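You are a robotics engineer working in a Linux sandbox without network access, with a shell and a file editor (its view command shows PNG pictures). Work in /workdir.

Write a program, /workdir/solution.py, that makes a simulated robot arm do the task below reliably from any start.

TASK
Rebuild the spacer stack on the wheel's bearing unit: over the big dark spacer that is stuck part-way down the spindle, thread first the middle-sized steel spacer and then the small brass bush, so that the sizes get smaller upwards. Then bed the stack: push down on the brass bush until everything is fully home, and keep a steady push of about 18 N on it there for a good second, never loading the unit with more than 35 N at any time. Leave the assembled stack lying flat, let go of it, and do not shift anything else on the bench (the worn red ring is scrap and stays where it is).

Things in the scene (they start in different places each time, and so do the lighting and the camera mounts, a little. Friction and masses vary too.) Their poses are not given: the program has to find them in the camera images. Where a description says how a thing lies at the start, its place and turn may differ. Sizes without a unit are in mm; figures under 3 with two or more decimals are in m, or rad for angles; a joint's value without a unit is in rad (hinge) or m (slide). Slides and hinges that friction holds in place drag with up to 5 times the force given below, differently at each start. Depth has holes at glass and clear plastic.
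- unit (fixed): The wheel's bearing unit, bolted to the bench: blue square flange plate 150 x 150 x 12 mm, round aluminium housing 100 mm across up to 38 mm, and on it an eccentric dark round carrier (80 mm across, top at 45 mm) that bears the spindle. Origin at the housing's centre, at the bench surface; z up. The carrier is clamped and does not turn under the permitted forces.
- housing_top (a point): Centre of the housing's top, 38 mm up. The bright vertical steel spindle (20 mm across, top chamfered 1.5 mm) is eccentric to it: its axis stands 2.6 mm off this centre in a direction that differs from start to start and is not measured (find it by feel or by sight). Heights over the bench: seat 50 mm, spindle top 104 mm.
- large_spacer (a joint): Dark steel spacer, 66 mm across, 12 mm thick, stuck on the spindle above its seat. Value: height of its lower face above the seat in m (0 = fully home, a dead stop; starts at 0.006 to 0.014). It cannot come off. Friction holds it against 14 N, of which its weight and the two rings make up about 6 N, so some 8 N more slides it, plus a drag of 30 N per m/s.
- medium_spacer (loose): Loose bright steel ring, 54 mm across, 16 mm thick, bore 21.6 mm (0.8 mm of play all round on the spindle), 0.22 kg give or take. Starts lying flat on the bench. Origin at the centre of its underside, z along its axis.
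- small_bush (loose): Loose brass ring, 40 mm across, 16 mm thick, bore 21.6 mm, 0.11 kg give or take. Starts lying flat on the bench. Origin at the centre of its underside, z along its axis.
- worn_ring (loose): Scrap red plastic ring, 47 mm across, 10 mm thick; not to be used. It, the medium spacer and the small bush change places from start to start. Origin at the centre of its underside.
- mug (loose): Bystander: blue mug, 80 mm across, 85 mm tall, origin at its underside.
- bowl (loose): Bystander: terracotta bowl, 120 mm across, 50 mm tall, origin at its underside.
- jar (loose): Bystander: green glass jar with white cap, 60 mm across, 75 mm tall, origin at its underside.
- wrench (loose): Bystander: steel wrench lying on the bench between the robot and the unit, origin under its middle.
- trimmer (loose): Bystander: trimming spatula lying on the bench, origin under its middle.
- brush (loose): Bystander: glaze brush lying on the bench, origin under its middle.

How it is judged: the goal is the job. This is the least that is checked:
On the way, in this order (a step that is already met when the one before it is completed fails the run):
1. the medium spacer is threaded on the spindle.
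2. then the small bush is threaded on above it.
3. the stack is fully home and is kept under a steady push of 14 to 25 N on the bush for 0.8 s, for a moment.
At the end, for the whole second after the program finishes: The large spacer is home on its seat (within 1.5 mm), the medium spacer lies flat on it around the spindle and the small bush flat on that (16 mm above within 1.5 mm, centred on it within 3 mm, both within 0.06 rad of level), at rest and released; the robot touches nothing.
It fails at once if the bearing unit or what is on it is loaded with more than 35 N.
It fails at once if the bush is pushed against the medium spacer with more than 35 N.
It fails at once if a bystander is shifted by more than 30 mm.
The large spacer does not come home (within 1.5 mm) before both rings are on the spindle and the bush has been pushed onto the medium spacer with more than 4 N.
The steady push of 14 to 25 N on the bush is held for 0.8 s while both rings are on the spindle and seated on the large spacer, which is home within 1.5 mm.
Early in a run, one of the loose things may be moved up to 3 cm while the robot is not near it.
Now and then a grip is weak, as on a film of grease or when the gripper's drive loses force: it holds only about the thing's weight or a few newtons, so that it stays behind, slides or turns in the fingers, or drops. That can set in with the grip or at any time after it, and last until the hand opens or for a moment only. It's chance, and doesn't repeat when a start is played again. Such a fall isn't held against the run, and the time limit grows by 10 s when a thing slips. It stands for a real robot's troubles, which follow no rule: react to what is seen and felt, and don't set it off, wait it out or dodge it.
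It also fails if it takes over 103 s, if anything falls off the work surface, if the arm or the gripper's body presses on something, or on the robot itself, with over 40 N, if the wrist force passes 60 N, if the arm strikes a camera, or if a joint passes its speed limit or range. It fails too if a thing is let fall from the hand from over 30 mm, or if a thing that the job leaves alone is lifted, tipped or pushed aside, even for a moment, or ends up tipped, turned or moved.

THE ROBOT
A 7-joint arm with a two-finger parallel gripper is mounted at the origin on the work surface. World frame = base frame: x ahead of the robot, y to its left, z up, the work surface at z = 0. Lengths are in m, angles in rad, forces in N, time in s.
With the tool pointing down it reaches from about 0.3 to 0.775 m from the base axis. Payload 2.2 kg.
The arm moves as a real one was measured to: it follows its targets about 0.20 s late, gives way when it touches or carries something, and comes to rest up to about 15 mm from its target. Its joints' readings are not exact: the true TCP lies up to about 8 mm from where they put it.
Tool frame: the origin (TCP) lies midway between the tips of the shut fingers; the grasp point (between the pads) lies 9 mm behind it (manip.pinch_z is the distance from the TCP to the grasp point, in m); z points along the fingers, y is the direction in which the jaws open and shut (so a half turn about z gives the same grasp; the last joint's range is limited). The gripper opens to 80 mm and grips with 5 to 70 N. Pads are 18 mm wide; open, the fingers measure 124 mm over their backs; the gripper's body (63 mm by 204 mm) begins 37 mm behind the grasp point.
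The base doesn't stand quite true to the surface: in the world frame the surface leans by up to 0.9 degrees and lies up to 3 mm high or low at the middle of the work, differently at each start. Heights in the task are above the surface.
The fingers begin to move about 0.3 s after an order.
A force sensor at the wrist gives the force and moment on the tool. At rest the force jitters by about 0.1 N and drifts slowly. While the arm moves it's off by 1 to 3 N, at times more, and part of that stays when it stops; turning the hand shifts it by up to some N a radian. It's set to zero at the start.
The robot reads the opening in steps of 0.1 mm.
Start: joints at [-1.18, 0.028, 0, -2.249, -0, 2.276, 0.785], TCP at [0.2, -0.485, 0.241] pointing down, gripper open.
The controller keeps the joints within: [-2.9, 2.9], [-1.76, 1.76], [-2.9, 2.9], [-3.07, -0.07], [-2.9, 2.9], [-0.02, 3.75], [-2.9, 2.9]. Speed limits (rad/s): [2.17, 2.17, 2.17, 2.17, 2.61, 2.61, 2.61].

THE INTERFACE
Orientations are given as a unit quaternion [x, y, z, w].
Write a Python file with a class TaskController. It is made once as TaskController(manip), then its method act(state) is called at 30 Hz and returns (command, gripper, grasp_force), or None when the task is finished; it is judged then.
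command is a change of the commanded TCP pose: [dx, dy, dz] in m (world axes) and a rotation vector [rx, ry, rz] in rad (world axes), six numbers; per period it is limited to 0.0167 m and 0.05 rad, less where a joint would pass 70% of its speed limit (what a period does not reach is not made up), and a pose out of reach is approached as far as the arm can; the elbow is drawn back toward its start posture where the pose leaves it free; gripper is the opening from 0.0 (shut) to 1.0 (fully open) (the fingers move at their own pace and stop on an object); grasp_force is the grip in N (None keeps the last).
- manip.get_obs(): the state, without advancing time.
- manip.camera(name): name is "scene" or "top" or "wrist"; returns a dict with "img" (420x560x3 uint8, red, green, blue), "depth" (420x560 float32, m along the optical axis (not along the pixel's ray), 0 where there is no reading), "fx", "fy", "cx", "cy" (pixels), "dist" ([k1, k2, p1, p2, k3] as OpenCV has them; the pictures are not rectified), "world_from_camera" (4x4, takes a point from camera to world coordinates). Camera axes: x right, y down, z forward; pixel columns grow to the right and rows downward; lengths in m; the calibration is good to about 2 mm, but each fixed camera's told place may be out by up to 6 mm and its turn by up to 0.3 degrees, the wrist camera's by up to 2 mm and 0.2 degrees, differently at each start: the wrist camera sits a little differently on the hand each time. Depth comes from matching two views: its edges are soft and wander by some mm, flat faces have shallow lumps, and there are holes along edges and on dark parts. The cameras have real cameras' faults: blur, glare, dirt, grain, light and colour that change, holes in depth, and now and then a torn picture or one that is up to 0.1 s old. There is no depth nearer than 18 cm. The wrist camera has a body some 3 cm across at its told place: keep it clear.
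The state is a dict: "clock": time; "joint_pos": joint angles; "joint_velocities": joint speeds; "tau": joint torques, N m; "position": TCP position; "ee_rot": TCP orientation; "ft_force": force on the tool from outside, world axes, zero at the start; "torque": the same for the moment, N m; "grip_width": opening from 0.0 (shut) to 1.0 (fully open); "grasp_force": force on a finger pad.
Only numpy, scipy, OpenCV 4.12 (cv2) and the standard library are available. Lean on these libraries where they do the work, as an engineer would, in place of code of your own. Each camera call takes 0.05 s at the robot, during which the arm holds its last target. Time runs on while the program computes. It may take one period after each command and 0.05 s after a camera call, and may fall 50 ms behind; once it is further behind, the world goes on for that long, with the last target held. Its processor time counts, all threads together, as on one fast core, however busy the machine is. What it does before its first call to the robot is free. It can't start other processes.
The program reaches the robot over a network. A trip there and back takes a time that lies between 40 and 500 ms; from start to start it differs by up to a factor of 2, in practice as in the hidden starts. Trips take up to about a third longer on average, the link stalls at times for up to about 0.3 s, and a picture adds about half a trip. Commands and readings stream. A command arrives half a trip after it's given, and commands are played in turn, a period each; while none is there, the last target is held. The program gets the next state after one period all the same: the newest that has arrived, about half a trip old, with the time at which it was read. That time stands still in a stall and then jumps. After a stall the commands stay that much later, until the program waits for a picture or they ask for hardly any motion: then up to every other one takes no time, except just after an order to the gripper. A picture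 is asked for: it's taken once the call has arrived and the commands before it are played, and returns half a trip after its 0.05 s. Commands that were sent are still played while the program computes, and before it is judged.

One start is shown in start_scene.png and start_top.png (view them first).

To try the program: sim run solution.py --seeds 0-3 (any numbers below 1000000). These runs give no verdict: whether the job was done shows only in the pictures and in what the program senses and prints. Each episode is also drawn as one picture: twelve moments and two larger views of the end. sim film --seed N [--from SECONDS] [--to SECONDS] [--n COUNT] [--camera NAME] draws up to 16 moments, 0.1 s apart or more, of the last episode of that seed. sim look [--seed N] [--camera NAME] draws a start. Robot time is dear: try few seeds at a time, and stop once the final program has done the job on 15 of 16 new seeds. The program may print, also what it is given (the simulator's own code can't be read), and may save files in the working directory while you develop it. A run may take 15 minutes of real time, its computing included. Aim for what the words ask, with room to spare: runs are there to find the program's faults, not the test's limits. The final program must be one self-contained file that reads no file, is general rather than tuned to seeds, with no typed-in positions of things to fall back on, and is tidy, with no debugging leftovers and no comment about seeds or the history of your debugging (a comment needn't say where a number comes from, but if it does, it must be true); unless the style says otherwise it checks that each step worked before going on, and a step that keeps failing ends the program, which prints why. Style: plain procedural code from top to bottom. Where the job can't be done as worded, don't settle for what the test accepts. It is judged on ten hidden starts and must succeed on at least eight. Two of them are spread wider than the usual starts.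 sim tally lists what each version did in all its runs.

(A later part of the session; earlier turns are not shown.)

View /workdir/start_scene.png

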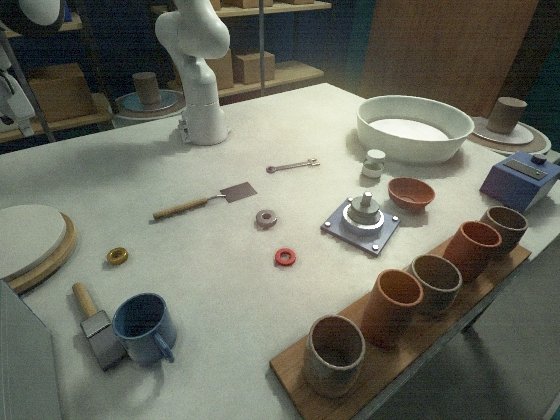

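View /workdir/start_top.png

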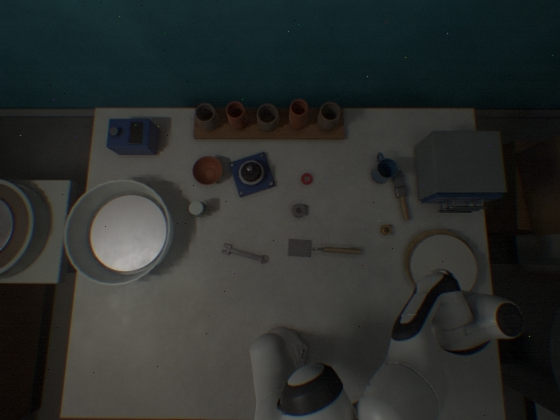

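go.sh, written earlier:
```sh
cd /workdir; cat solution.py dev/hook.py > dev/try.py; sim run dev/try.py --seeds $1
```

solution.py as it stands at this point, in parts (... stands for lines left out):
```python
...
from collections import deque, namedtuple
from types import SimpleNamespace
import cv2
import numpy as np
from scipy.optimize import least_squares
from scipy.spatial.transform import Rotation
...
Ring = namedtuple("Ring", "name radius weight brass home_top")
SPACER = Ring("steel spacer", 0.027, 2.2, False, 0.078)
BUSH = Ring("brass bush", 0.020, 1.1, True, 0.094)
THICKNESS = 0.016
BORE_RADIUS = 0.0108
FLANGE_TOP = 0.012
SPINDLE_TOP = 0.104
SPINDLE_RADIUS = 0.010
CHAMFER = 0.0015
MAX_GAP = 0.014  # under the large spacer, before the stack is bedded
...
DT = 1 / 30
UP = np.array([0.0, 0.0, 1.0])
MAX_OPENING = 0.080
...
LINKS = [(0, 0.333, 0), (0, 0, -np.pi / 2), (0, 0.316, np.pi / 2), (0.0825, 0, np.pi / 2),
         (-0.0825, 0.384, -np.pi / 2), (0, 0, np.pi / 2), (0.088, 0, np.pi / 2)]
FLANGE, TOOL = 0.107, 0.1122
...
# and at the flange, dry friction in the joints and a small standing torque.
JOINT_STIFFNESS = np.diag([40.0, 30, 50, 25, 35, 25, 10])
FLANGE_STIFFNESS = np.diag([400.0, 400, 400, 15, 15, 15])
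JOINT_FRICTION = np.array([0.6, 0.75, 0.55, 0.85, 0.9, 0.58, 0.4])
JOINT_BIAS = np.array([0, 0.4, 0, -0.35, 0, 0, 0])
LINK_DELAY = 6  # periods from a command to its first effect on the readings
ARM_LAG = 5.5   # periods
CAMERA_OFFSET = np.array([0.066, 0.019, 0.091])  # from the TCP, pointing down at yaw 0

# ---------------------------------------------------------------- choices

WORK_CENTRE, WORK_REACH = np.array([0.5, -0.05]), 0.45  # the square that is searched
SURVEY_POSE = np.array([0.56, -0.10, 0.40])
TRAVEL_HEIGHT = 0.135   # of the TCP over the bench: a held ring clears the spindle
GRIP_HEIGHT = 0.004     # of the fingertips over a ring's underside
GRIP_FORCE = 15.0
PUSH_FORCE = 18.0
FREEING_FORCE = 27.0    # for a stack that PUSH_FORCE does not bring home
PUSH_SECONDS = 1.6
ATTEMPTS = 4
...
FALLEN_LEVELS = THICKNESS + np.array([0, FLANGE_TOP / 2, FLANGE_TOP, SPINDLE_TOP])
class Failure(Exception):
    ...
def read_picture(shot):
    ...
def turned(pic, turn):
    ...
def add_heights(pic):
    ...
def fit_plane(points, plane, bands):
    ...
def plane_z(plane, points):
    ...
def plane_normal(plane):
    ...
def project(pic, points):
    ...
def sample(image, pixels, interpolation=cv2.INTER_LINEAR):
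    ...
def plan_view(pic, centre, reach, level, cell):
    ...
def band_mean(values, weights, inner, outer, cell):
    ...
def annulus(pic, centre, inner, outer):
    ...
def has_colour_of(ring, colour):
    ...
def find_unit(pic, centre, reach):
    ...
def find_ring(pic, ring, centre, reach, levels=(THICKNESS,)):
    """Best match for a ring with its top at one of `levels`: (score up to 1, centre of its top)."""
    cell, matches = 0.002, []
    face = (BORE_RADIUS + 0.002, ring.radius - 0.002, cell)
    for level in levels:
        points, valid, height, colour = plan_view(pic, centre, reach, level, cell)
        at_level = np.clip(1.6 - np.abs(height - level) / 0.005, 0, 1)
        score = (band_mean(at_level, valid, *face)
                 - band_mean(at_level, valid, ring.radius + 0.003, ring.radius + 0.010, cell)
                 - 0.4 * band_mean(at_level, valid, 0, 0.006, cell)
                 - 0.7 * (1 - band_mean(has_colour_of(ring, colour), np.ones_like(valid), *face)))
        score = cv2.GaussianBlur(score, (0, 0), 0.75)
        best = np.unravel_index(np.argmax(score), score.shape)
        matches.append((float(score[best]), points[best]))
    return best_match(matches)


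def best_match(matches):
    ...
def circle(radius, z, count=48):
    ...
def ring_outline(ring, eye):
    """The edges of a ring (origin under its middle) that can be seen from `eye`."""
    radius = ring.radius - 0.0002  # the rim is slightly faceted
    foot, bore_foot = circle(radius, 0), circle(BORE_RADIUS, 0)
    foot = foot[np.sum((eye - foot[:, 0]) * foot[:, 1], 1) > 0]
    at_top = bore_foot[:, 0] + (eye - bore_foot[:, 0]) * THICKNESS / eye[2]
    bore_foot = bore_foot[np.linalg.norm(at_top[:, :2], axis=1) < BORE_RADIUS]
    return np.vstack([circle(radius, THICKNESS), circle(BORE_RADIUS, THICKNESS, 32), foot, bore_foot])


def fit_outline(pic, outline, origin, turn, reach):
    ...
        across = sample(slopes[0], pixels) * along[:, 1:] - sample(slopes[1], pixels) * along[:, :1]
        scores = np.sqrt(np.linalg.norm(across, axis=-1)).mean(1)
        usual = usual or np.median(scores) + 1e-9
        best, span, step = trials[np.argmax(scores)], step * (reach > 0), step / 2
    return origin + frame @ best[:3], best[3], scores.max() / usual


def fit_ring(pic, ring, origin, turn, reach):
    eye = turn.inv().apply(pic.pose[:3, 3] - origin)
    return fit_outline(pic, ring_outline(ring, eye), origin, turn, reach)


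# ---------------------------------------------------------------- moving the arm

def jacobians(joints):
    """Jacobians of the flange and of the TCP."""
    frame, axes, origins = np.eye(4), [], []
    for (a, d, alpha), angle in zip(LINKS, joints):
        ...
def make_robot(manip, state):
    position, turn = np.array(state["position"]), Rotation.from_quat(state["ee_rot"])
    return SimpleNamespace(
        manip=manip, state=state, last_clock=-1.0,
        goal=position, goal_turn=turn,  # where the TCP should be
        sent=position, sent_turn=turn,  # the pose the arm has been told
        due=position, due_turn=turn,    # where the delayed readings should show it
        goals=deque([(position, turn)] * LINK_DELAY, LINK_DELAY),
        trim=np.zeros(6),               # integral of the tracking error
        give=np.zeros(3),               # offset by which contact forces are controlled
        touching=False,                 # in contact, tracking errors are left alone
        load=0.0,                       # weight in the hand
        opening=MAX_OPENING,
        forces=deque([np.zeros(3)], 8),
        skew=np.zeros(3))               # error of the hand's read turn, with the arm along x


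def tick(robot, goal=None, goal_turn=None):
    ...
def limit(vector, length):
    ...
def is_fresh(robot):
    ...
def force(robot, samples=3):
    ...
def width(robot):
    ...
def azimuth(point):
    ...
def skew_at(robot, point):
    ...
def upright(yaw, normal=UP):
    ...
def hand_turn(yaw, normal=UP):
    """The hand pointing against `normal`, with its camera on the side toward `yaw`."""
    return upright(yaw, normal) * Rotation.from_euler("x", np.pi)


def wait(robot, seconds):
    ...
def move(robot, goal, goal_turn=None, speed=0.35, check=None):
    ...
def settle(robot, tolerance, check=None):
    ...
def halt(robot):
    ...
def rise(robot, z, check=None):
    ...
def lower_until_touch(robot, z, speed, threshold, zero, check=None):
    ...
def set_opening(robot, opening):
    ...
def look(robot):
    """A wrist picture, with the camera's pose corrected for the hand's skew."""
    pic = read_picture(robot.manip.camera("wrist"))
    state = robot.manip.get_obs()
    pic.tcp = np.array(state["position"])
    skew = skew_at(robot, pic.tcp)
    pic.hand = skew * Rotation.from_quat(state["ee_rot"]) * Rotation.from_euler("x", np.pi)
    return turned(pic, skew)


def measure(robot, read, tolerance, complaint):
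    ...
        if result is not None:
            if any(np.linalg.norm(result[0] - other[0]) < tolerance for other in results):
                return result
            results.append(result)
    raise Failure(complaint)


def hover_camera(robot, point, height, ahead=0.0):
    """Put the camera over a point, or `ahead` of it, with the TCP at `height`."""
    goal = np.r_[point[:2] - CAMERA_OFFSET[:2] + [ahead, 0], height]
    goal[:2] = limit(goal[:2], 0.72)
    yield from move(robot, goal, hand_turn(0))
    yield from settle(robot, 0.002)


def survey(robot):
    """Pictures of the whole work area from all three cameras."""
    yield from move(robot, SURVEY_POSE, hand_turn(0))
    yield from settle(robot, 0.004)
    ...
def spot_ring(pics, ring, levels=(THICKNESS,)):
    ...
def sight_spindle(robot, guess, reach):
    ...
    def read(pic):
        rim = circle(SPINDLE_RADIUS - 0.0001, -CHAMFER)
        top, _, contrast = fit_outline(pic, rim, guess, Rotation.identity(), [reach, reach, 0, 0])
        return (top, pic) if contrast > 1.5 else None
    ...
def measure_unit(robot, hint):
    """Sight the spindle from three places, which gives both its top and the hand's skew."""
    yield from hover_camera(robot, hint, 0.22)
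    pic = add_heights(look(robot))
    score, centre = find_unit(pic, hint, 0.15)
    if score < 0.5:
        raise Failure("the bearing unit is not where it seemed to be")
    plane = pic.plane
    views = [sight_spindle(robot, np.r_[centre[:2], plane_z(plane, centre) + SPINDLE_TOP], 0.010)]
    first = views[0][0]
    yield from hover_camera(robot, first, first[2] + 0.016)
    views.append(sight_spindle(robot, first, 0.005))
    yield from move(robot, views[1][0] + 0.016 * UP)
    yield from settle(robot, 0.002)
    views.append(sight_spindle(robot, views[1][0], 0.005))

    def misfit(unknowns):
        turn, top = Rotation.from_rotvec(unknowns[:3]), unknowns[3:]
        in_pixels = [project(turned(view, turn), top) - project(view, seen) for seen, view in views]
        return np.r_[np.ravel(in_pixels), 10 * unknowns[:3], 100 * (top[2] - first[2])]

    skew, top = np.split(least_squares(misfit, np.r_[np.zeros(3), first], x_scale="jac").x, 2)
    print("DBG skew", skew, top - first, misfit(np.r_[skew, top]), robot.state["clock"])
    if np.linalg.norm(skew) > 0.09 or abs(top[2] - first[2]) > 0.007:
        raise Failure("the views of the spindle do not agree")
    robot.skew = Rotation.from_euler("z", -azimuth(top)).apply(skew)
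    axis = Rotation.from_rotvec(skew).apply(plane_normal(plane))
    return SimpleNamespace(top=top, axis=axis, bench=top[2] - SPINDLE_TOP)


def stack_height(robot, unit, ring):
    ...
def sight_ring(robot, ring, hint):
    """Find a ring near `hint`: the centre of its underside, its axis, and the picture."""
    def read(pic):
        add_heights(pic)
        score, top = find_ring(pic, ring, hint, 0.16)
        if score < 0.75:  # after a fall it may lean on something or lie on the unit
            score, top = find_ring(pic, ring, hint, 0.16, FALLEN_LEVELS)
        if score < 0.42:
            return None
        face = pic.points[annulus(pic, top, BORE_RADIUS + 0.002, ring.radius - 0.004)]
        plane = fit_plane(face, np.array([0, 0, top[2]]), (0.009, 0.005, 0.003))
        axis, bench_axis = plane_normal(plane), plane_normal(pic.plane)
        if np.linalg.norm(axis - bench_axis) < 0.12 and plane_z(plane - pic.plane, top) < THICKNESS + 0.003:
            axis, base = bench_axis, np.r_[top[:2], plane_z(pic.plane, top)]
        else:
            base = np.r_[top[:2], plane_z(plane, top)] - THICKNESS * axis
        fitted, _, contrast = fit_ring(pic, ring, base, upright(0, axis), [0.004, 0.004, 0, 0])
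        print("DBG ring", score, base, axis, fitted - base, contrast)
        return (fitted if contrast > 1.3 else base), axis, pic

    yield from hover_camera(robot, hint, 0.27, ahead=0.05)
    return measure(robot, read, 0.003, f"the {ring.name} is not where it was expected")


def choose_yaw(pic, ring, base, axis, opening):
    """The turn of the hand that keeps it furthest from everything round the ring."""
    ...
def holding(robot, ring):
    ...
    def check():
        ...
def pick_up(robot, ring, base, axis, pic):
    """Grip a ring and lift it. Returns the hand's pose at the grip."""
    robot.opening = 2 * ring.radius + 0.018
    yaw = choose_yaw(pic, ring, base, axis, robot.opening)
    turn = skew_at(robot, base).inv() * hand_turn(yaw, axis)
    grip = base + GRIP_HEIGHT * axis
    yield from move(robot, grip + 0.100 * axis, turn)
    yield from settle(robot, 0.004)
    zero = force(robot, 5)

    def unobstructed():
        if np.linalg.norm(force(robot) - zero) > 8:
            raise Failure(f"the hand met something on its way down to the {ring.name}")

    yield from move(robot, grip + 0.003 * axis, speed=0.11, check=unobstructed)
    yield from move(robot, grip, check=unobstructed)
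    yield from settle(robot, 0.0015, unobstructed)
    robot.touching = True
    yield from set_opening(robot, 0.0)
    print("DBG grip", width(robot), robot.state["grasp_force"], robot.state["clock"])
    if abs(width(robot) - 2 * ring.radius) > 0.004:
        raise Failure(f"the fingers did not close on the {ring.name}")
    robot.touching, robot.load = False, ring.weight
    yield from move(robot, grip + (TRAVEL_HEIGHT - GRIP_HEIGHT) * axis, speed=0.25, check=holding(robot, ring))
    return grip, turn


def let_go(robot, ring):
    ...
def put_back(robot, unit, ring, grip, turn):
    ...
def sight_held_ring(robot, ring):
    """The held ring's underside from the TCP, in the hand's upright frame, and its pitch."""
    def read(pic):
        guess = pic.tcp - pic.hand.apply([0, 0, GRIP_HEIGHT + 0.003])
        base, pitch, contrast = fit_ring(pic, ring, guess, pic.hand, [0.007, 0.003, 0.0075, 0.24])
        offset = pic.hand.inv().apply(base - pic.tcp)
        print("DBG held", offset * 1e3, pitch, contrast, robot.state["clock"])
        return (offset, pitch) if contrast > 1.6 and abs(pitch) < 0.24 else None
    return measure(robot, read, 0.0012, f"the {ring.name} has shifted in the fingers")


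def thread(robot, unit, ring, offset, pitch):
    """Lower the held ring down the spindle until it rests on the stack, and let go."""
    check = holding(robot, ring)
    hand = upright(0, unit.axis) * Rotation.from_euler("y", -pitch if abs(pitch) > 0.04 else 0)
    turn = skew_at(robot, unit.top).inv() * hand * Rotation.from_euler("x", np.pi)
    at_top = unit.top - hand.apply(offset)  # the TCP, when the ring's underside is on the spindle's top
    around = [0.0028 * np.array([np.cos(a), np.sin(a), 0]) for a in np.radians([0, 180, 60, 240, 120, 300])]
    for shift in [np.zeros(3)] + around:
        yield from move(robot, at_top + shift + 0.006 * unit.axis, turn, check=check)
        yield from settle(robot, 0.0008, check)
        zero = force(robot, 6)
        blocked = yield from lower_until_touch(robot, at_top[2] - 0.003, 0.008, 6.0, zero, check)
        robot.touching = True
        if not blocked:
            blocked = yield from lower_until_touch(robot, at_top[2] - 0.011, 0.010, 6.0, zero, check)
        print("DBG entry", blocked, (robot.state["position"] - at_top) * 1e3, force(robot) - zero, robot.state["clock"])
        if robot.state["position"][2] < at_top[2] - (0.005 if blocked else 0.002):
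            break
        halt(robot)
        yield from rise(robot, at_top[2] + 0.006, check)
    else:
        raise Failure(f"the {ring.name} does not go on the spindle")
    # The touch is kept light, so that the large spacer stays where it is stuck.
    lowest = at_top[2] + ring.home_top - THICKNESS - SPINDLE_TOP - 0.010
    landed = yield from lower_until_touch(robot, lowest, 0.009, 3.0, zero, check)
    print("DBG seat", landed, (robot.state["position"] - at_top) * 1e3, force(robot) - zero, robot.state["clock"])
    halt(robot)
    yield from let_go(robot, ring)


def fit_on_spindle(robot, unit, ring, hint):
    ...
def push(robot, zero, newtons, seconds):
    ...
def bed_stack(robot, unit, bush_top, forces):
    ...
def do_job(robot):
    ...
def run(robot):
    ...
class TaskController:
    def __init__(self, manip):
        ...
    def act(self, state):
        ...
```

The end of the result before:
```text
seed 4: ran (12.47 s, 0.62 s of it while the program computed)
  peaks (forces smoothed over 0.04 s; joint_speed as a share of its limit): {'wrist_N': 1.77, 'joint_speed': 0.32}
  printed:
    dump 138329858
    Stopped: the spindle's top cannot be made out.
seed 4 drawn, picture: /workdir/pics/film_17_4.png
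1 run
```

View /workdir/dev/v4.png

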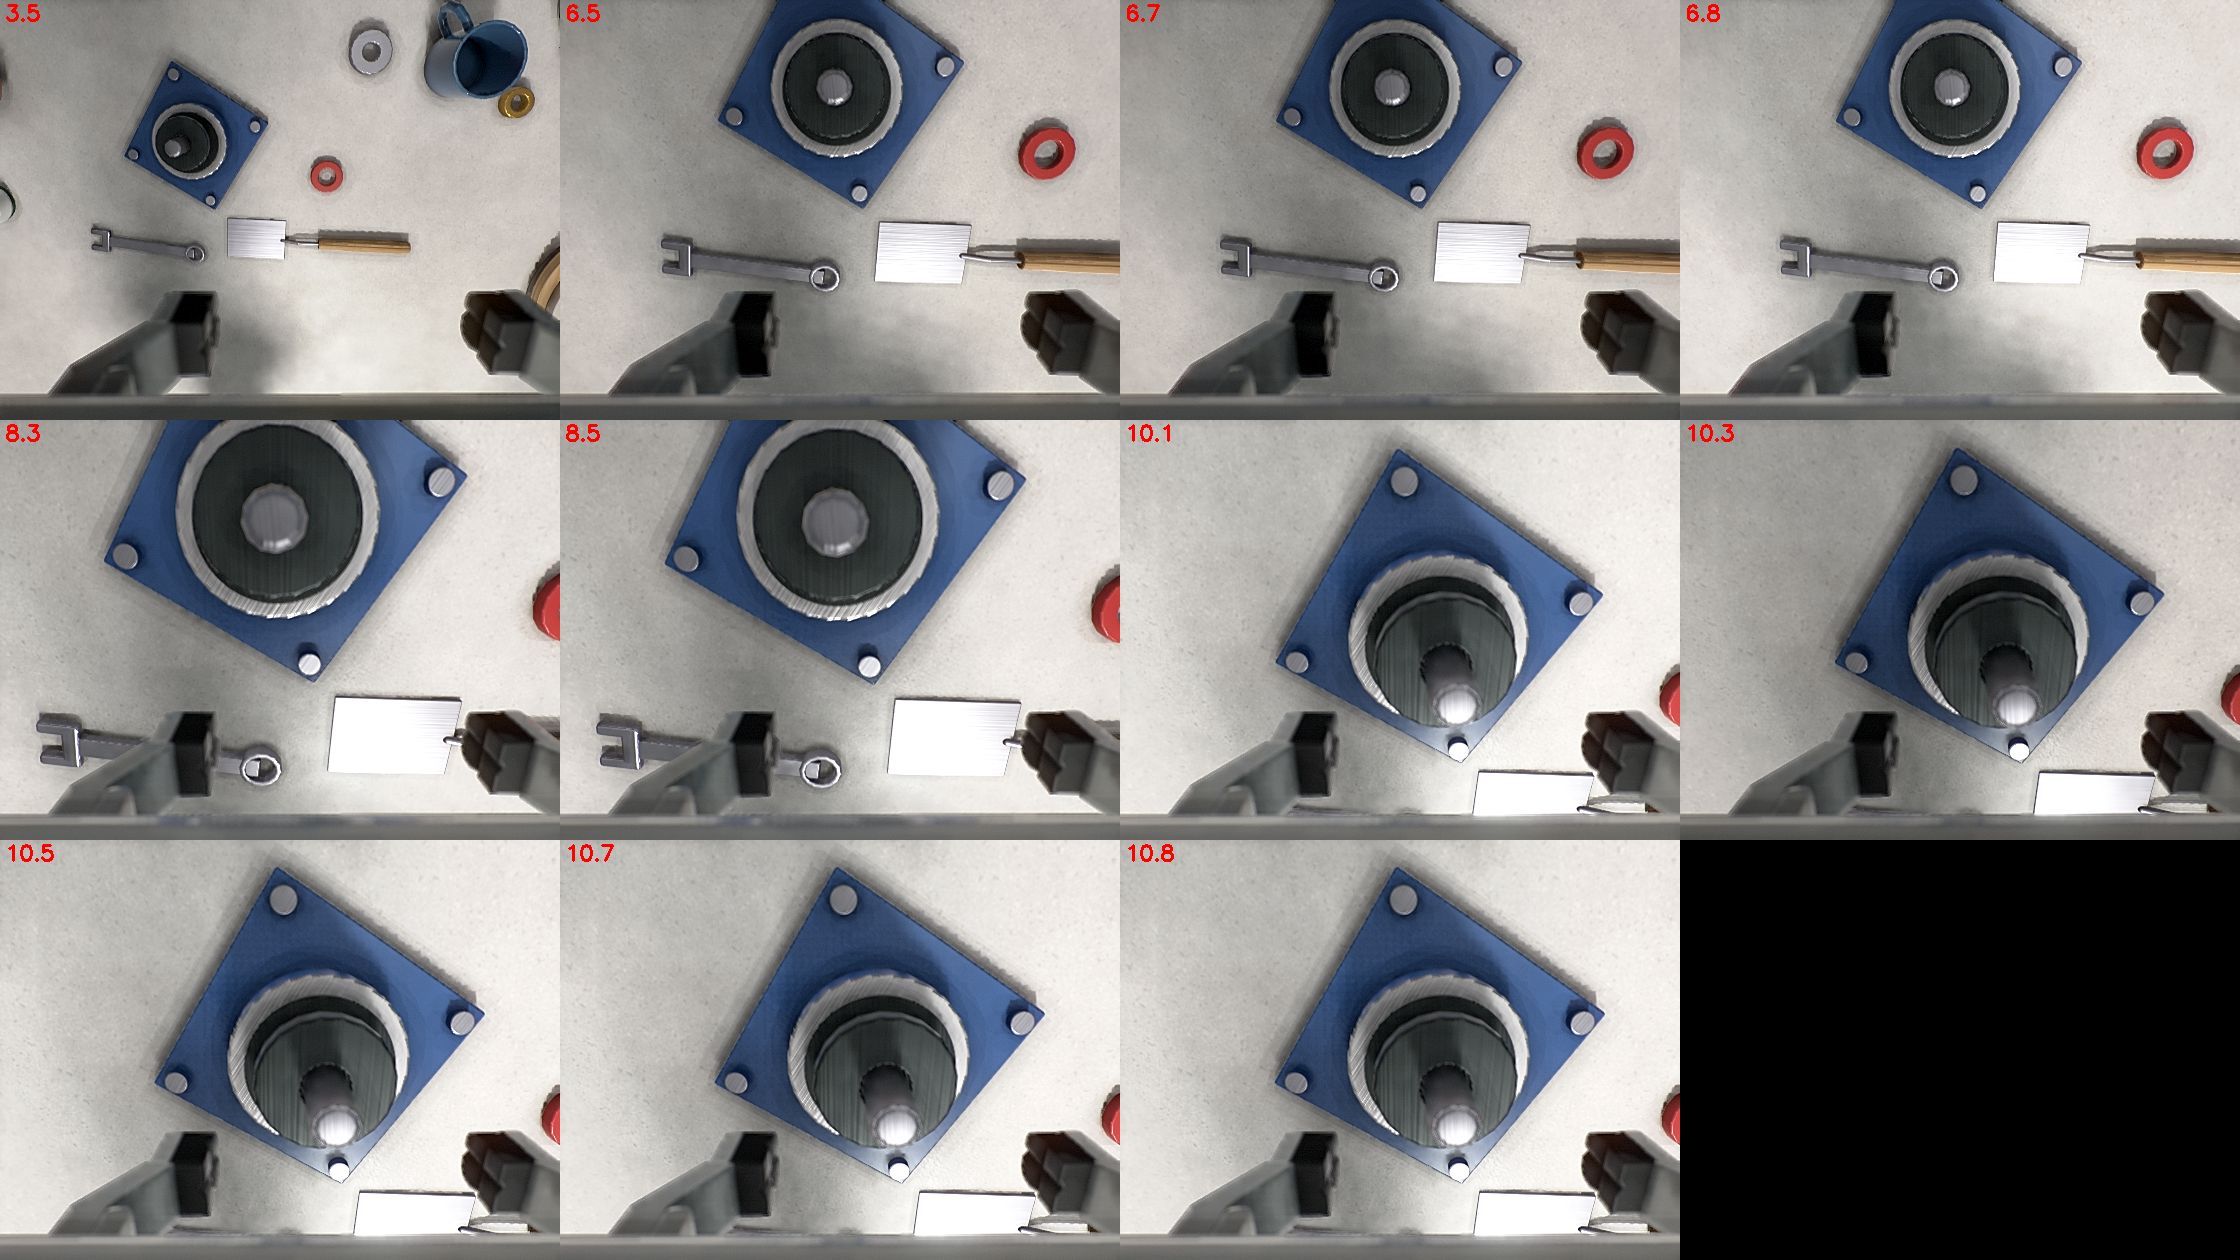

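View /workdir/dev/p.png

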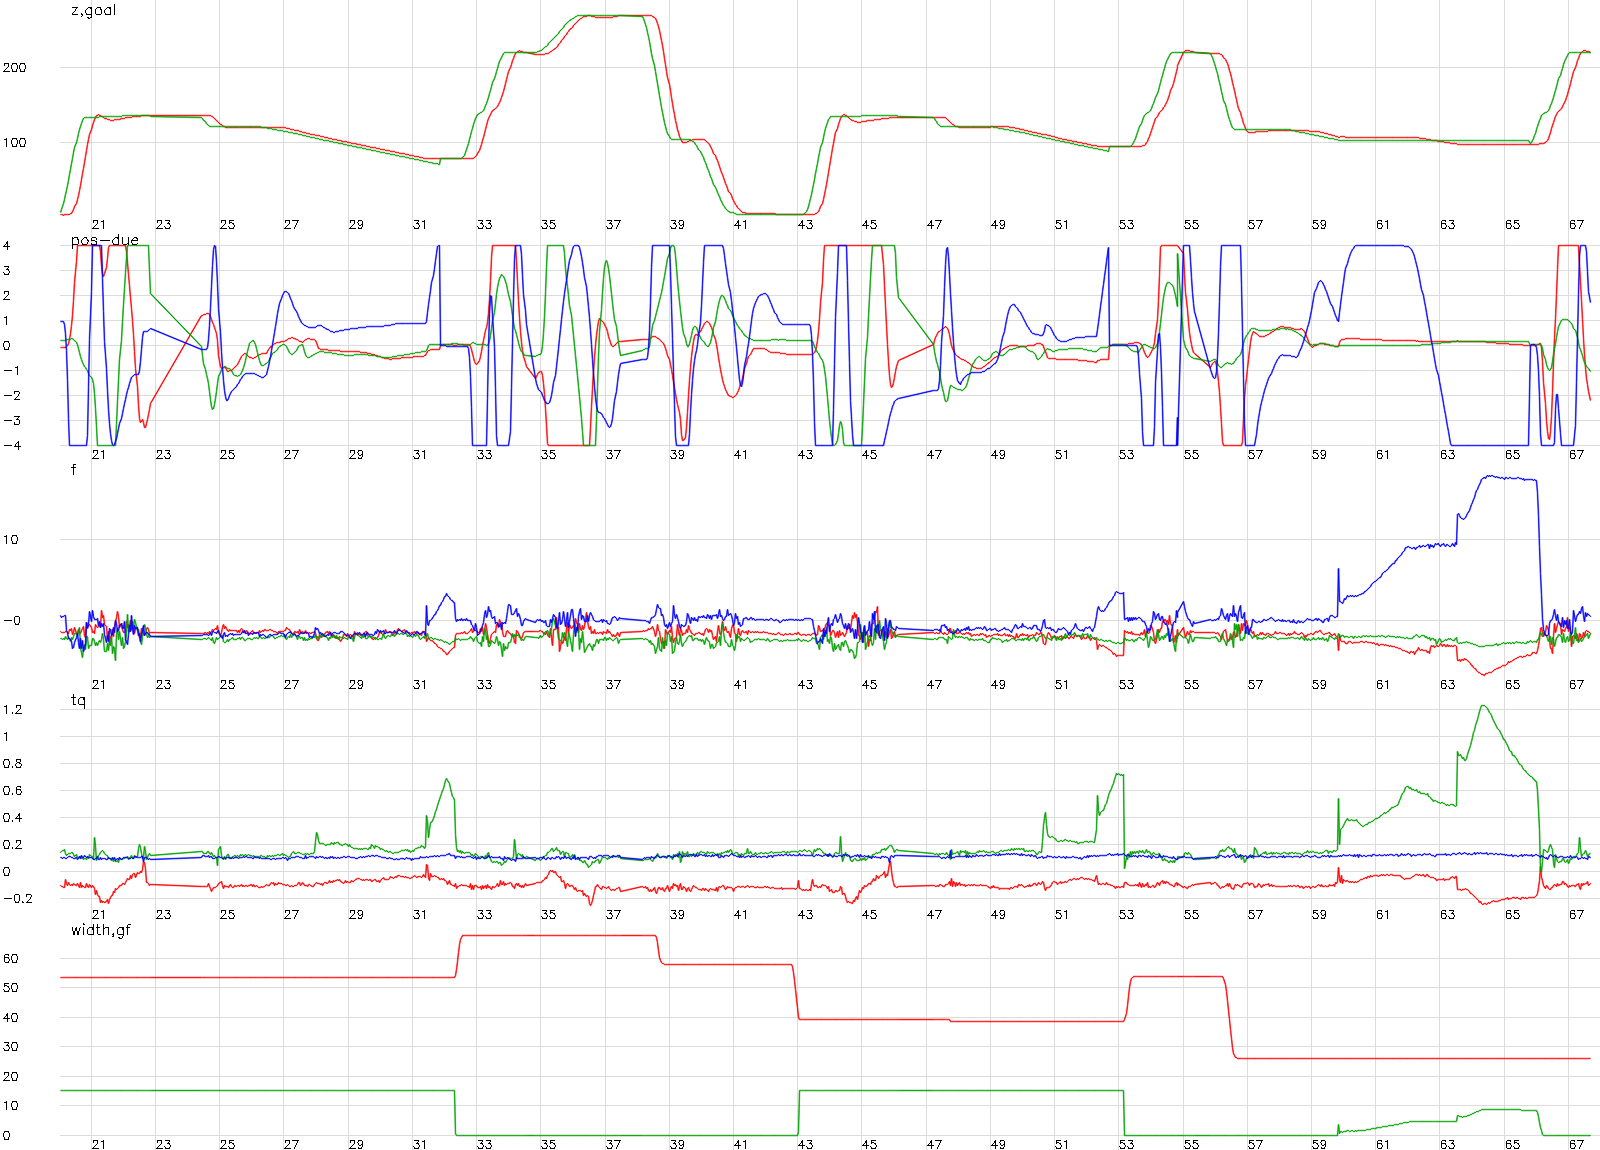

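```bash
cd /workdir; cat > dev/t4.py <<'E'
import pickle,sys;sys.path.insert(0,'.')
import solution as S
from solution import *
np.set_printoptions(precision=2,suppress=True,linewidth=170)
I=Rotation.identity()
def W(f):
    out=[]
    for n,c,o in pickle.load(open('dev/data/run_%s.pkl'%f,'rb'))[1]:
        if n=='wrist':
            p=read_picture(c);p.tcp=o['position'];p.hand=Rotation.from_quat(o['ee_rot'])*Rotation.from_euler('x',np.pi);p.t=o['clock'];out.append(p)
    return out
for f,ks,held in (('138329858',(3,5,7),()),('220668950',(3,5,7),(11,12,17)),('220349150',(1,3,4),(4,8)),('220349179',(1,3,4),(4,8))):
    w=W(f);p=add_heights(w[ks[0]]);u=find_unit(p,p.pose[:3,3],.15)[1];b=plane_z(p.plane,u);print(f)
    for k in ks:
        o=[]
        for r,z in((.0496,.038),(.0397,.045)):
            s,_,c=fit_outline(w[k],circle(r,0,120),np.r_[u[:2],b+z],I,[.01,.01,0,0]);o+=[(s-u)[:2]*1e3,round(c,2)]
        print(k,*o)
    for k in held:
        p=w[k];ring=SPACER if k==held[0] or k==12 else BUSH
        for sh in (0,.0003,.0006):
            rr=ring._replace(radius=ring.radius-sh);base,pi,c=fit_ring(p,rr,p.tcp-p.hand.apply([0,0,.007]),p.hand,[.007,.003,.0075,.08])
            print('  ',p.t,ring.name,sh,p.hand.inv().apply(base-p.tcp)*1e3,pi,round(c,2))
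w=W('220668950');cv2.imwrite('dev/v.png',np.hstack([cv2.resize(w[k].img[210:420,230:460,::-1],None,fx=4,fy=4,interpolation=cv2.INTER_CUBIC) for k in(12,17)]))
E
python3 dev/t4.py
```

View /workdir/dev/v.png

```text
138329858
3 [-0.3 -2. ] 2.31 [-0.1 -2. ] 2.31
5 [-1.5 -0.5] 2.48 [-1.3 -0.5] 2.98
7 [-0.6 -1.8] 1.98 [-0.9 -1.9] 1.82
220668950
3 [1.6 0.8] 2.16 [1.4 0.7] 2.28
5 [0.3 2.7] 2.19 [-1.3  2.7] 2.27
7 [0.2 1. ] 1.71 [0.3 1.5] 1.98
   14.6167 steel spacer 0 [ -0.6    3.2  -13.56] 0.16 1.51
   14.6167 steel spacer 0.0003 [ 5.4   2.8  -6.63] 0.06999999999999999 1.43
   14.6167 steel spacer 0.0006 [ 5.3   3.1  -6.81] 0.08 1.43
   23.125 steel spacer 0 [-2.3  -0.9  -6.44] 0.02 2.17
   23.125 steel spacer 0.0003 [-1.6  -0.7  -5.69] 0.02 2.2
   23.125 steel spacer 0.0006 [-1.   -0.5  -4.94] 0.02 2.21
   38.05 brass bush 0 [1.   0.7  1.62] -0.18 1.75
   38.05 brass bush 0.0003 [-5.4   1.2  -5.31] -0.16 1.77
   38.05 brass bush 0.0006 [-6.4   1.1  -5.87] -0.2 1.76
220349150
1 [ 1.2 -1.9] 2.05 [ 1.  -1.9] 2.12
3 [-0.6  0.5] 1.65 [-0.2 -0.5] 2.23
4 [ 0. -1.] 1.74 [ 0.7 -0.9] 1.76
   17.775 steel spacer 0 [-3.9  -1.   -8.12] -0.02 2.23
   17.775 steel spacer 0.0003 [-3.1  -0.7  -7.19] -0.02 2.25
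   17.775 steel spacer 0.0006 [-2.5  -0.5  -6.44] -0.02 2.25
   38.0 brass bush 0 [-3.4  -0.9  -7.94] 0.01 2.12
   38.0 brass bush 0.0003 [-2.4  -0.6  -6.81] 0.01 2.13
   38.0 brass bush 0.0006 [-2.3  -0.3  -6.44] 0.02 2.13
220349179
1 [-0.3 -0.9] 2.2 [-0.5 -0.7] 2.18
3 [-1.6  0.6] 2.2 [-5.8  0.1] 2.17
4 [-2.2 -0.7] 1.98 [-1.6 -0.3] 1.83
   17.375 steel spacer 0 [-4.   -1.8  -6.44] 0.01 2.6
   17.375 steel spacer 0.0003 [-3.4  -1.6  -5.69] 0.01 2.63
   17.375 steel spacer 0.0006 [-2.4  -1.3  -4.56] 0.0 2.63
   36.05 brass bush 0 [-4.8  -1.7  -6.44] 0.01 2.18
   36.05 brass bush 0.0003 [-4.2  -1.4  -5.69] 0.01 2.21
   36.05 brass bush 0.0006 [-3.2  -1.1  -4.56] 0.01 2.22
```

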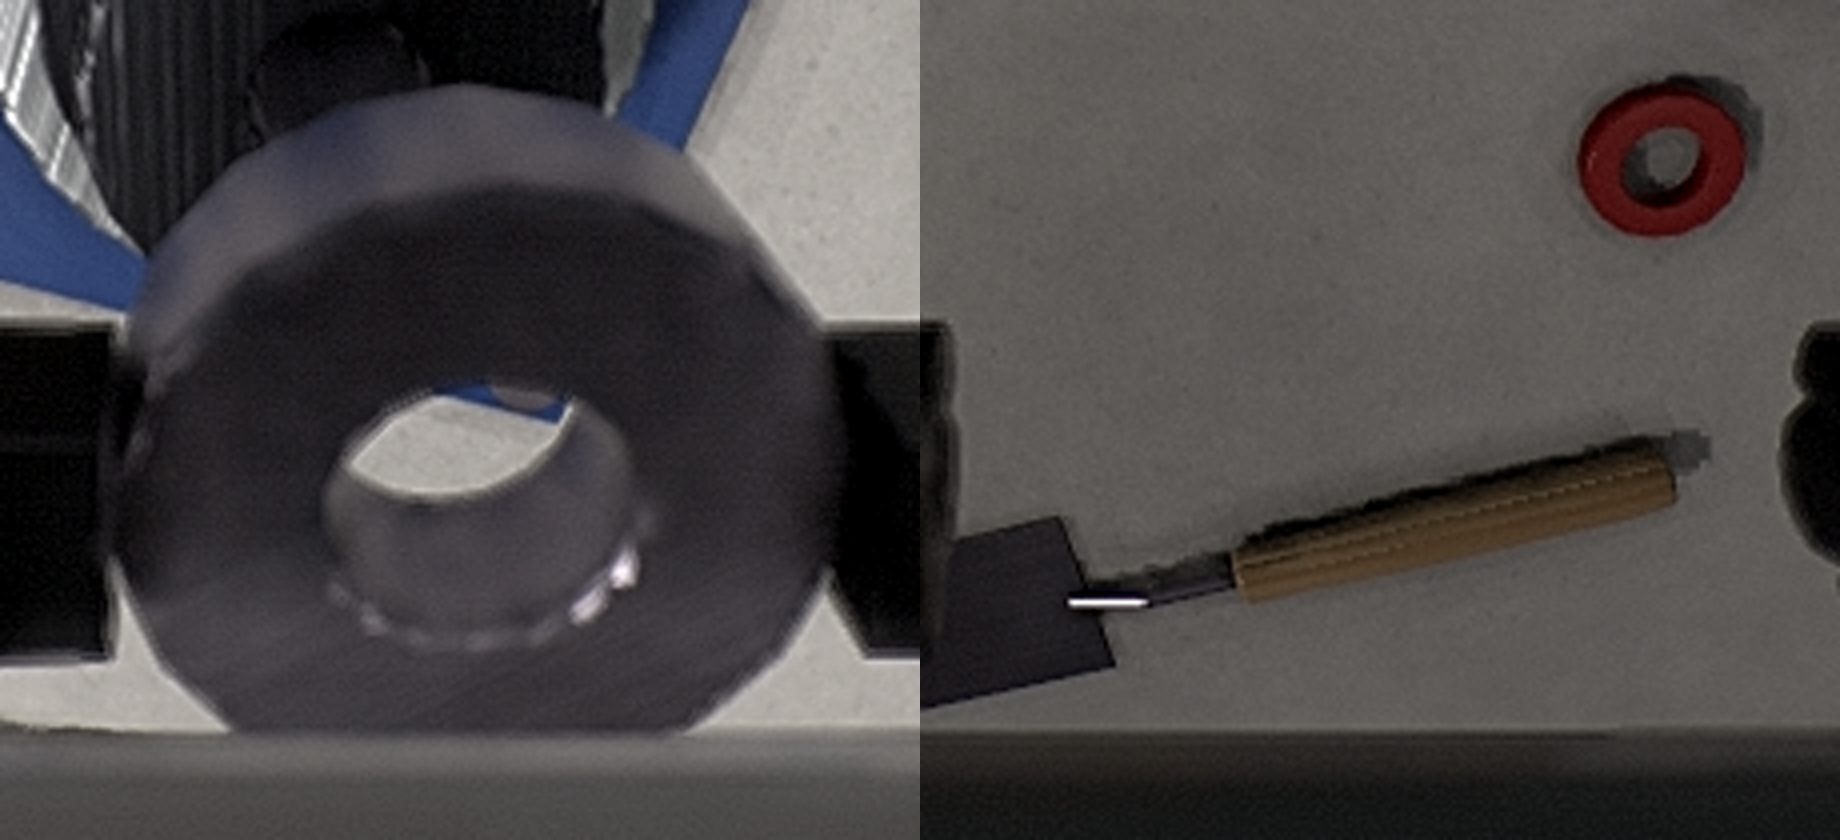

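```bash
cd /workdir; python3 - <<'E'
s=open('solution.py').read()
def rep(a,b):
    global s
    assert s.count(a)==1,a
    s=s.replace(a,b)
rep("CAMERA_OFFSET = np.array([0.066, 0.019, 0.091])  # from the TCP, pointing down at yaw 0\n","HALF_TURN = Rotation.from_euler(\"x\", np.pi)  # between the tool frame and the hand's upright frame\n")
rep("radius = ring.radius - 0.0002  # the rim is slightly faceted","radius = ring.radius - 0.0009  # the rim's facets and bevels make it look smaller")
rep('''    position, turn = np.array(state["position"]), Rotation.from_quat(state["ee_rot"])
    return SimpleNamespace(
        manip=manip, state=state, last_clock=-1.0,
''','''    """The program's record of the robot, made while the arm is still at rest."""
    position, turn = np.array(state["position"]), Rotation.from_quat(state["ee_rot"])
    camera = read_picture(manip.camera("wrist")).pose
    to_hand = (turn * HALF_TURN).inv()
    return SimpleNamespace(
        manip=manip, state=state, last_clock=-1.0,
        camera_offset=to_hand.apply(camera[:3, 3] - position),
        camera_turn=to_hand * Rotation.from_matrix(camera[:3, :3]),
''')
rep('''    state = robot.manip.get_obs()
    pic.tcp = np.array(state["position"])
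    skew = skew_at(robot, pic.tcp)
    pic.hand = skew * Rotation.from_quat(state["ee_rot"]) * Rotation.from_euler("x", np.pi)
''','''    hand = Rotation.from_matrix(pic.pose[:3, :3]) * robot.camera_turn.inv()
    pic.tcp = pic.pose[:3, 3] - hand.apply(robot.camera_offset)
    skew = skew_at(robot, pic.tcp)
    pic.hand = skew * hand
''')
s=s.replace('upright(yaw, normal) * Rotation.from_euler("x", np.pi)','upright(yaw, normal) * HALF_TURN').replace('hand * Rotation.from_euler("x", np.pi)','hand * HALF_TURN')
rep('''def hover_camera(robot, point, height, ahead=0.0):
    """Put the camera over a point, or `ahead` of it, with the TCP at `height`."""
    goal = np.r_[point[:2] - CAMERA_OFFSET[:2] + [ahead, 0], height]
    goal[:2] = limit(goal[:2], 0.72)
    yield from move(robot, goal, hand_turn(0))
    yield from settle(robot, 0.002)
''','''def hover_camera(robot, point, height, aside=(0, 0)):
    """Put the camera over a point, or `aside` of it, with the TCP at `height`."""
    place = limit(point[:2] + aside - robot.camera_offset[:2], 0.72)
    yield from move(robot, np.r_[place, height], hand_turn(0))
    yield from settle(robot, 0.003)
''')
rep("0.27, ahead=0.05)","0.27, aside=(0.05, 0))")
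a=s.index("    views = [sight_spindle(");b=s.index("    robot.skew = Rot")
s=s[:a]+'''    first, high_view = sight_spindle(robot, np.r_[centre[:2], plane_z(plane, centre) + SPINDLE_TOP], 0.010)
    low_views = []
    for aside in ((0.005, -0.022), (0.010, 0.022)):
        yield from hover_camera(robot, first, first[2] + 0.016, aside)
        low_views.append(sight_spindle(robot, first, 0.006))

    def misfit(unknowns):
        """In pixels, or the like. Only the high view has depth, and so a height of its own."""
        turn, top = Rotation.from_rotvec(unknowns[:3]), unknowns[3:]
        high = top - high_view.tcp - turn.apply(first - high_view.tcp)
        low = [project(turned(view, turn), top) - project(view, seen) for seen, view in low_views]
        return np.r_[high * [1700, 1700, 700], np.ravel(low), 5 * unknowns[:3]]

    solution = least_squares(misfit, np.r_[np.zeros(3), first], x_scale="jac")
    skew, top = np.split(solution.x, 2)
    print("DBG skew", skew, top - first, solution.fun[:7], robot.state["clock"])
    if np.linalg.norm(skew) > 0.09 or np.abs(solution.fun).max() > 3:
        raise Failure("the views of the spindle do not agree")
'''+s[b:]
rep('''        return (top, pic) if contrast > 1.5 else None''','''        print("DBG spindle", contrast)
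        return (top, pic) if contrast > 1.4 else None''')
rep('''        fitted, _, contrast = fit_ring(pic, ring, base, upright(0, axis), [0.004, 0.004, 0, 0])
        print("DBG ring", score, base, axis, fitted - base, contrast)
        return (fitted if contrast > 1.3 else base), axis, pic
''','''        print("DBG ring", score, base, axis)
        return base, axis, pic
''')
rep('''        matches.append((float(score[best]), points[best]))
    return best_match''','''        peak = (score > score[best] - 0.1) & (np.linalg.norm(points - points[best], axis=-1) < 0.008)
        centre = np.average(points[peak], axis=0, weights=score[peak] - score[best] + 0.1)
        matches.append((float(score[best]), centre))
    return best_match''')
rep('''def fit_ring(pic, ring, origin, turn, reach):
    eye = turn.inv().apply(pic.pose[:3, 3] - origin)
    return fit_outline(pic, ring_outline(ring, eye), origin, turn, reach)


''','')
rep('''        guess = pic.tcp - pic.hand.apply([0, 0, GRIP_HEIGHT + 0.003])
        base, pitch, contrast = fit_ring(pic, ring, guess, pic.hand, [0.007, 0.003, 0.0075, 0.24])
''','''        base, pitch, contrast = fit_outline(pic, outline, pic.tcp + pic.hand.apply(guess), pic.hand,
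                                            [0.007, 0.003, 0.0075, 0.24])
''')
rep('''and its pitch."""
    def read(pic):''','''and its pitch."""
    guess = -(GRIP_HEIGHT + 0.002) * UP
    outline = ring_outline(ring, robot.camera_offset - guess)

    def read(pic):''')
rep("yield from settle(robot, 0.0015, unobstructed)","yield from settle(robot, 0.002, unobstructed)")
open('solution.py','w').write(s)
E
sh dev/go.sh 3,4,6,7
```

```text
seed 3: ran (61.82 s, 1.98 s of it while the program computed)
  peaks (forces smoothed over 0.04 s; joint_speed as a share of its limit): {'wrist_N': 19.94, 'joint_speed': 0.4}
  printed:
    dump 198734863
    DBG spindle 3.6112305615355758
    DBG spindle 3.6253958395597694
    DBG spindle 2.301367552597219
    DBG spindle 2.3754010892864006
    DBG spindle 2.653335795668013
    DBG spindle 2.592221184991822
    DBG skew [ 0.0164  0.0202 -0.0248] [-0.0018  0.0002 -0.0006] [-0.0148  0.0147  0.29    0.1707 -0.0109 -0.1597 -0.0162] 9.2083
    DBG ring 0.976912260055542 [ 0.5834 -0.0665  0.0016] [-0.022  -0.0172  0.9996]
    DBG ring 0.9769158959388733 [ 0.5835 -0.0666  0.0016] [-0.0221 -0.0172  0.9996]
    DBG yaw -0.013583144438542194 0.03
    DBG grip 0.05296695652173914 14.999694431389798 16.5417
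    DBG held [-0.3    -0.4    -4.3125] 0.0 2.0042125217833564 19.0417
    DBG held [-0.3    -0.4    -4.3125] 0.0 2.028566261836897 19.0417
    DBG entry False [ 0.591  -0.0425 -7.3528] [0.6034 0.5331 0.6103] 23.0083
    DBG seat True [  1.0822   0.2092 -29.0899] [-0.1473  0.2453  3.0378] 25.5417
    DBG stack steel spacer [0.0895 0.0902 0.0909] 1.0 0.10418627 28.0417
    DBG ring 0.9507324695587158 [ 0.4625 -0.4046 -0.0016] [-0.0265 -0.0105  0.9996]
    DBG ring 0.9364796280860901 [ 0.4629 -0.4049 -0.0016] [-0.0265 -0.0104  0.9996]
    DBG yaw -0.2186063414594016 0.03
    DBG grip 0.03951503105590063 15.000459554430563 36.025
    DBG held [-0.7    -0.4    -3.9375] 0.02 1.9740496932800233 40.025
    DBG held [-0.7    -0.4    -3.9375] 0.02 1.9805697337741277 40.025
    DBG entry False [ 0.514  -0.0396 -6.9114] [0.381  0.3756 0.1094] 44.7083
    DBG seat True [  1.1007  -0.0058 -12.7561] [-0.7621  0.1316  2.9138] 45.7083
    DBG stack brass bush [0.1055 0.1062 0.1069] 1.0 0.10409557 48.1083
    DBG touch [0.3952 0.4019 2.3134] 52.35
    DBG pushed [  0.4472   0.6455 -10.0236] [-3.0486 -1.0625 17.805 ] 58.3833
    DBG stack brass bush [0.0934 0.0941 0.0949] 0.999113475177305 0.104163244 60.1833
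    Done: the stack is bedded.
seed 4: ran (76.32 s, 2.36 s of it while the program computed)
  peaks (forces smoothed over 0.04 s; joint_speed as a share of its limit): {'wrist_N': 17.64, 'joint_speed': 0.5}
  printed:
    dump 36303426
    DBG spindle 3.8524541138710604
    DBG spindle 3.8693174667759673
    DBG spindle 2.6680982147110552
    DBG spindle 2.6055728592519847
    DBG spindle 2.6363557985943773
    DBG spindle 2.6583830746382797
    DBG skew [ 0.0134  0.016  -0.0175] [-0.0014  0.0003 -0.0008] [-0.0021  0.0025 -0.0053 -0.0024 -0.0044  0.0036  0.0037] 8.8167
    DBG ring 0.9787427186965942 [ 0.666  -0.1759  0.003 ] [ 0.0031 -0.001   1.    ]
    DBG ring 0.9733484983444214 [ 0.6657 -0.1759  0.003 ] [ 0.003 -0.001  1.   ]
    DBG yaw 1.2417427575995763 0.03
    DBG grip 0.053527453416149076 14.999445632165589 16.8333
    DBG held [ 2.2     0.2    -1.6875] 0.01 2.0787349462503646 19.8667
    DBG held [ 1.8     0.1    -2.0625] 0.02 2.1114223253227027 19.8667
    DBG entry False [ 0.5544  0.0462 -7.8076] [ 0.4653  0.05   -0.1435] 24.575
    DBG seat True [  1.1328   0.1351 -30.0937] [-0.8444 -0.0895  3.0447] 27.475
    DBG stack steel spacer [0.0867 0.0874 0.0881] 1.0 0.104179904 30.0083
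    DBG ring 0.9309319853782654 [ 0.6085 -0.3923  0.0042] [0.0029 0.0014 1.    ]
    DBG ring 0.9332743883132935 [ 0.6088 -0.3918  0.0042] [0.0029 0.0014 1.    ]
    DBG yaw -1.9718815349199197 0.024757287857917466
    DBG grip 0.0388144099378882 15.05348100141049 39.0083
    Attempt failed: the brass bush slipped out of the fingers.
    DBG ring 0.9335318803787231 [ 0.6128 -0.3958  0.0043] [0.0016 0.0011 1.    ]
    DBG ring 0.9381744861602783 [ 0.613  -0.3959  0.0042] [0.0017 0.0011 1.    ]
    DBG yaw -1.7735027707557225 0.023896497658357364
    DBG grip 0.03951503105590063 15.000105953558887 50.9417
    DBG held [ 0.6    -0.4    -3.5625] -0.03 1.7242249045657603 54.6083
    DBG held [ 0.4   -0.4   -3.375] -0.02 1.7993893658333755 54.6083
    DBG entry False [ 0.1555 -0.728  -7.9212] [-0.1441  0.4343 -0.1083] 59.2667
    DBG seat True [  0.7659  -0.4185 -15.4894] [-0.8641  0.3195  3.0479] 60.5667
    DBG stack brass bush [0.1026 0.1034 0.1041] 1.0 0.104201406 63.0333
    DBG touch [ 0.3933 -0.0479  2.5742] 66.6417
    DBG pushed [ 0.0518  0.0049 -6.8996] [-3.0447 -0.144  17.5201] 72.8417
    DBG stack brass bush [0.0937 0.0944 0.0951] 1.0 0.10424174 74.675
    Done: the stack is bedded.
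seed 6: ran (64.34 s, 1.97 s of it while the program computed)
  peaks (forces smoothed over 0.04 s; joint_speed as a share of its limit): {'wrist_N': 18.62, 'joint_speed': 0.32}
  printed:
    dump 48324835
    DBG spindle 3.657592168760486
    DBG spindle 3.6289735435589927
    DBG spindle 2.3842170404612366
    DBG spindle 2.346862435072596
    DBG spindle 2.63633625396615
    DBG spindle 2.6725157358596627
    DBG skew [ 0.0143  0.0146 -0.0179] [-0.0012  0.0005 -0.0003] [-0.0051  0.0004  0.177   0.0981 -0.0055 -0.0987 -0.0089] 10.3833
    DBG ring 0.9741466045379639 [ 0.6089 -0.3316  0.0053] [ 0.0047 -0.0045  1.    ]
    DBG ring 0.9727086424827576 [ 0.6091 -0.3316  0.0053] [ 0.0048 -0.0044  1.    ]
    DBG yaw -0.19853069428422254 0.03
    DBG grip 0.05380770186335404 15.000301913969452 18.3083
    DBG held [-1.2   -1.6   -5.625] 0.0 1.9604532226593891 21.375
    DBG held [-1.2   -1.6   -5.625] 0.0 1.9510759928320758 21.375
    DBG entry False [-0.5154 -0.3874 -7.9213] [ 0.1255  0.4793 -0.5206] 25.675
    DBG seat True [  0.0469  -0.5609 -31.1374] [-0.3885  0.2857  2.9766] 28.875
    DBG stack steel spacer [0.0885 0.0892 0.0899] 1.0 0.10412061 31.5417
    DBG ring 0.9192305207252502 [ 0.6515 -0.1715  0.0052] [ 0.0053 -0.0063  1.    ]
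    DBG ring 0.911455512046814 [ 0.6515 -0.1715  0.0052] [ 0.0052 -0.0063  1.    ]
    DBG yaw -0.5574409725300398 0.03
    DBG grip 0.03937490683229814 15.000187155237654 38.3417
    DBG held [-0.6    -1.6    -4.6875] 0.0 1.7538195589254781 40.875
    DBG held [-0.1    -1.5    -4.3125] 0.01 1.768070056160133 40.875
    DBG entry False [-0.1522 -0.3537 -7.9027] [0.2075 0.2567 0.2134] 45.7
    DBG seat True [  0.5068  -0.4558 -14.3442] [-0.766  -0.1304  3.0919] 47.0
    DBG stack brass bush [0.1046 0.1053 0.106 ] 1.0 0.10410527 49.5667
    DBG touch [-0.0409 -0.0137  0.6219] 53.975
    DBG pushed [ -0.0746   0.0796 -11.0087] [-2.4255  0.1411 17.6084] 60.7083
    DBG stack brass bush [0.0934 0.0942 0.0949] 1.0 0.10409272 62.575
    Done: the stack is bedded.
seed 7: ran (65.28 s, 1.93 s of it while the program computed)
  peaks (forces smoothed over 0.04 s; joint_speed as a share of its limit): {'wrist_N': 18.0, 'joint_speed': 0.29}
  printed:
    dump 43244751
    DBG spindle 3.5736563719113437
    DBG spindle 3.6255406661834026
    DBG spindle 2.5209464459502224
    DBG spindle 2.479639595294008
    DBG spindle 2.728994987507601
    DBG spindle 2.7936982125169334
    DBG skew [ 0.0075  0.0194 -0.0218] [-0.0016 -0.0008 -0.0012] [-0.0042  0.0015  0.0157  0.0087 -0.0052 -0.0081  0.0021] 10.7333
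    DBG ring 0.9776913523674011 [ 0.5616 -0.1916  0.0038] [-0.0119 -0.0149  0.9998]
    DBG ring 0.9754551649093628 [ 0.5615 -0.1913  0.0038] [-0.0119 -0.0148  0.9998]
    DBG yaw -0.028365944085745942 0.03
    DBG grip 0.052826832298136644 14.999856775620657 18.8167
    DBG held [-1.8    -0.7    -7.6875] 0.03 2.076750117121264 22.4167
    DBG held [-1.3    -0.3    -6.9375] 0.03 2.059173426209974 22.4167
    DBG entry False [ 0.432  -0.3849 -6.9804] [ 0.2362  0.0824 -0.185 ] 27.1417
    DBG seat True [  0.8948  -0.4719 -29.7468] [-0.5511  0.1142  2.8881] 30.2083
    DBG stack steel spacer [0.0902 0.091  0.0916] 1.0 0.10360952 32.8417
    DBG ring 0.9295333623886108 [ 0.4717 -0.0036  0.005 ] [-0.0108 -0.018   0.9998]
    DBG ring 0.9240564703941345 [ 0.4717 -0.0037  0.005 ] [-0.0107 -0.018   0.9998]
    DBG yaw -0.007778358110659207 0.03
    DBG grip 0.03867428571428572 14.999467162415385 39.6667
    DBG held [ -1.4   0.1 -12. ] 0.04 1.7867740180423604 42.4667
    DBG held [ -1.3   0.1 -12. ] 0.03 1.7912937520002006 42.4667
    DBG entry False [ 0.0378 -0.6451 -7.9621] [-0.381   0.1427 -0.2375] 46.9583
    DBG seat True [  1.0111  -0.3254 -13.3992] [-0.4907 -0.0811  3.0259] 48.125
    DBG stack brass bush [0.1062 0.1068 0.1076] 1.0 0.10363819 50.625
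    DBG touch [ 0.4439 -0.0012  3.2154] 54.85
    DBG pushed [  0.2998   0.1374 -10.3073] [-2.1935 -1.2621 17.4233] 61.7167
    DBG stack brass bush [0.0932 0.0939 0.0946] 1.0 0.103664815 63.55
    Done: the stack is bedded.
seed 3 drawn, picture: /workdir/pics/film_21_3.png
seed 4 drawn, picture: /workdir/pics/film_21_4.png
seed 6 drawn, picture: /workdir/pics/film_21_6.png
seed 7 drawn, picture: /workdir/pics/film_21_7.png
4 run
```

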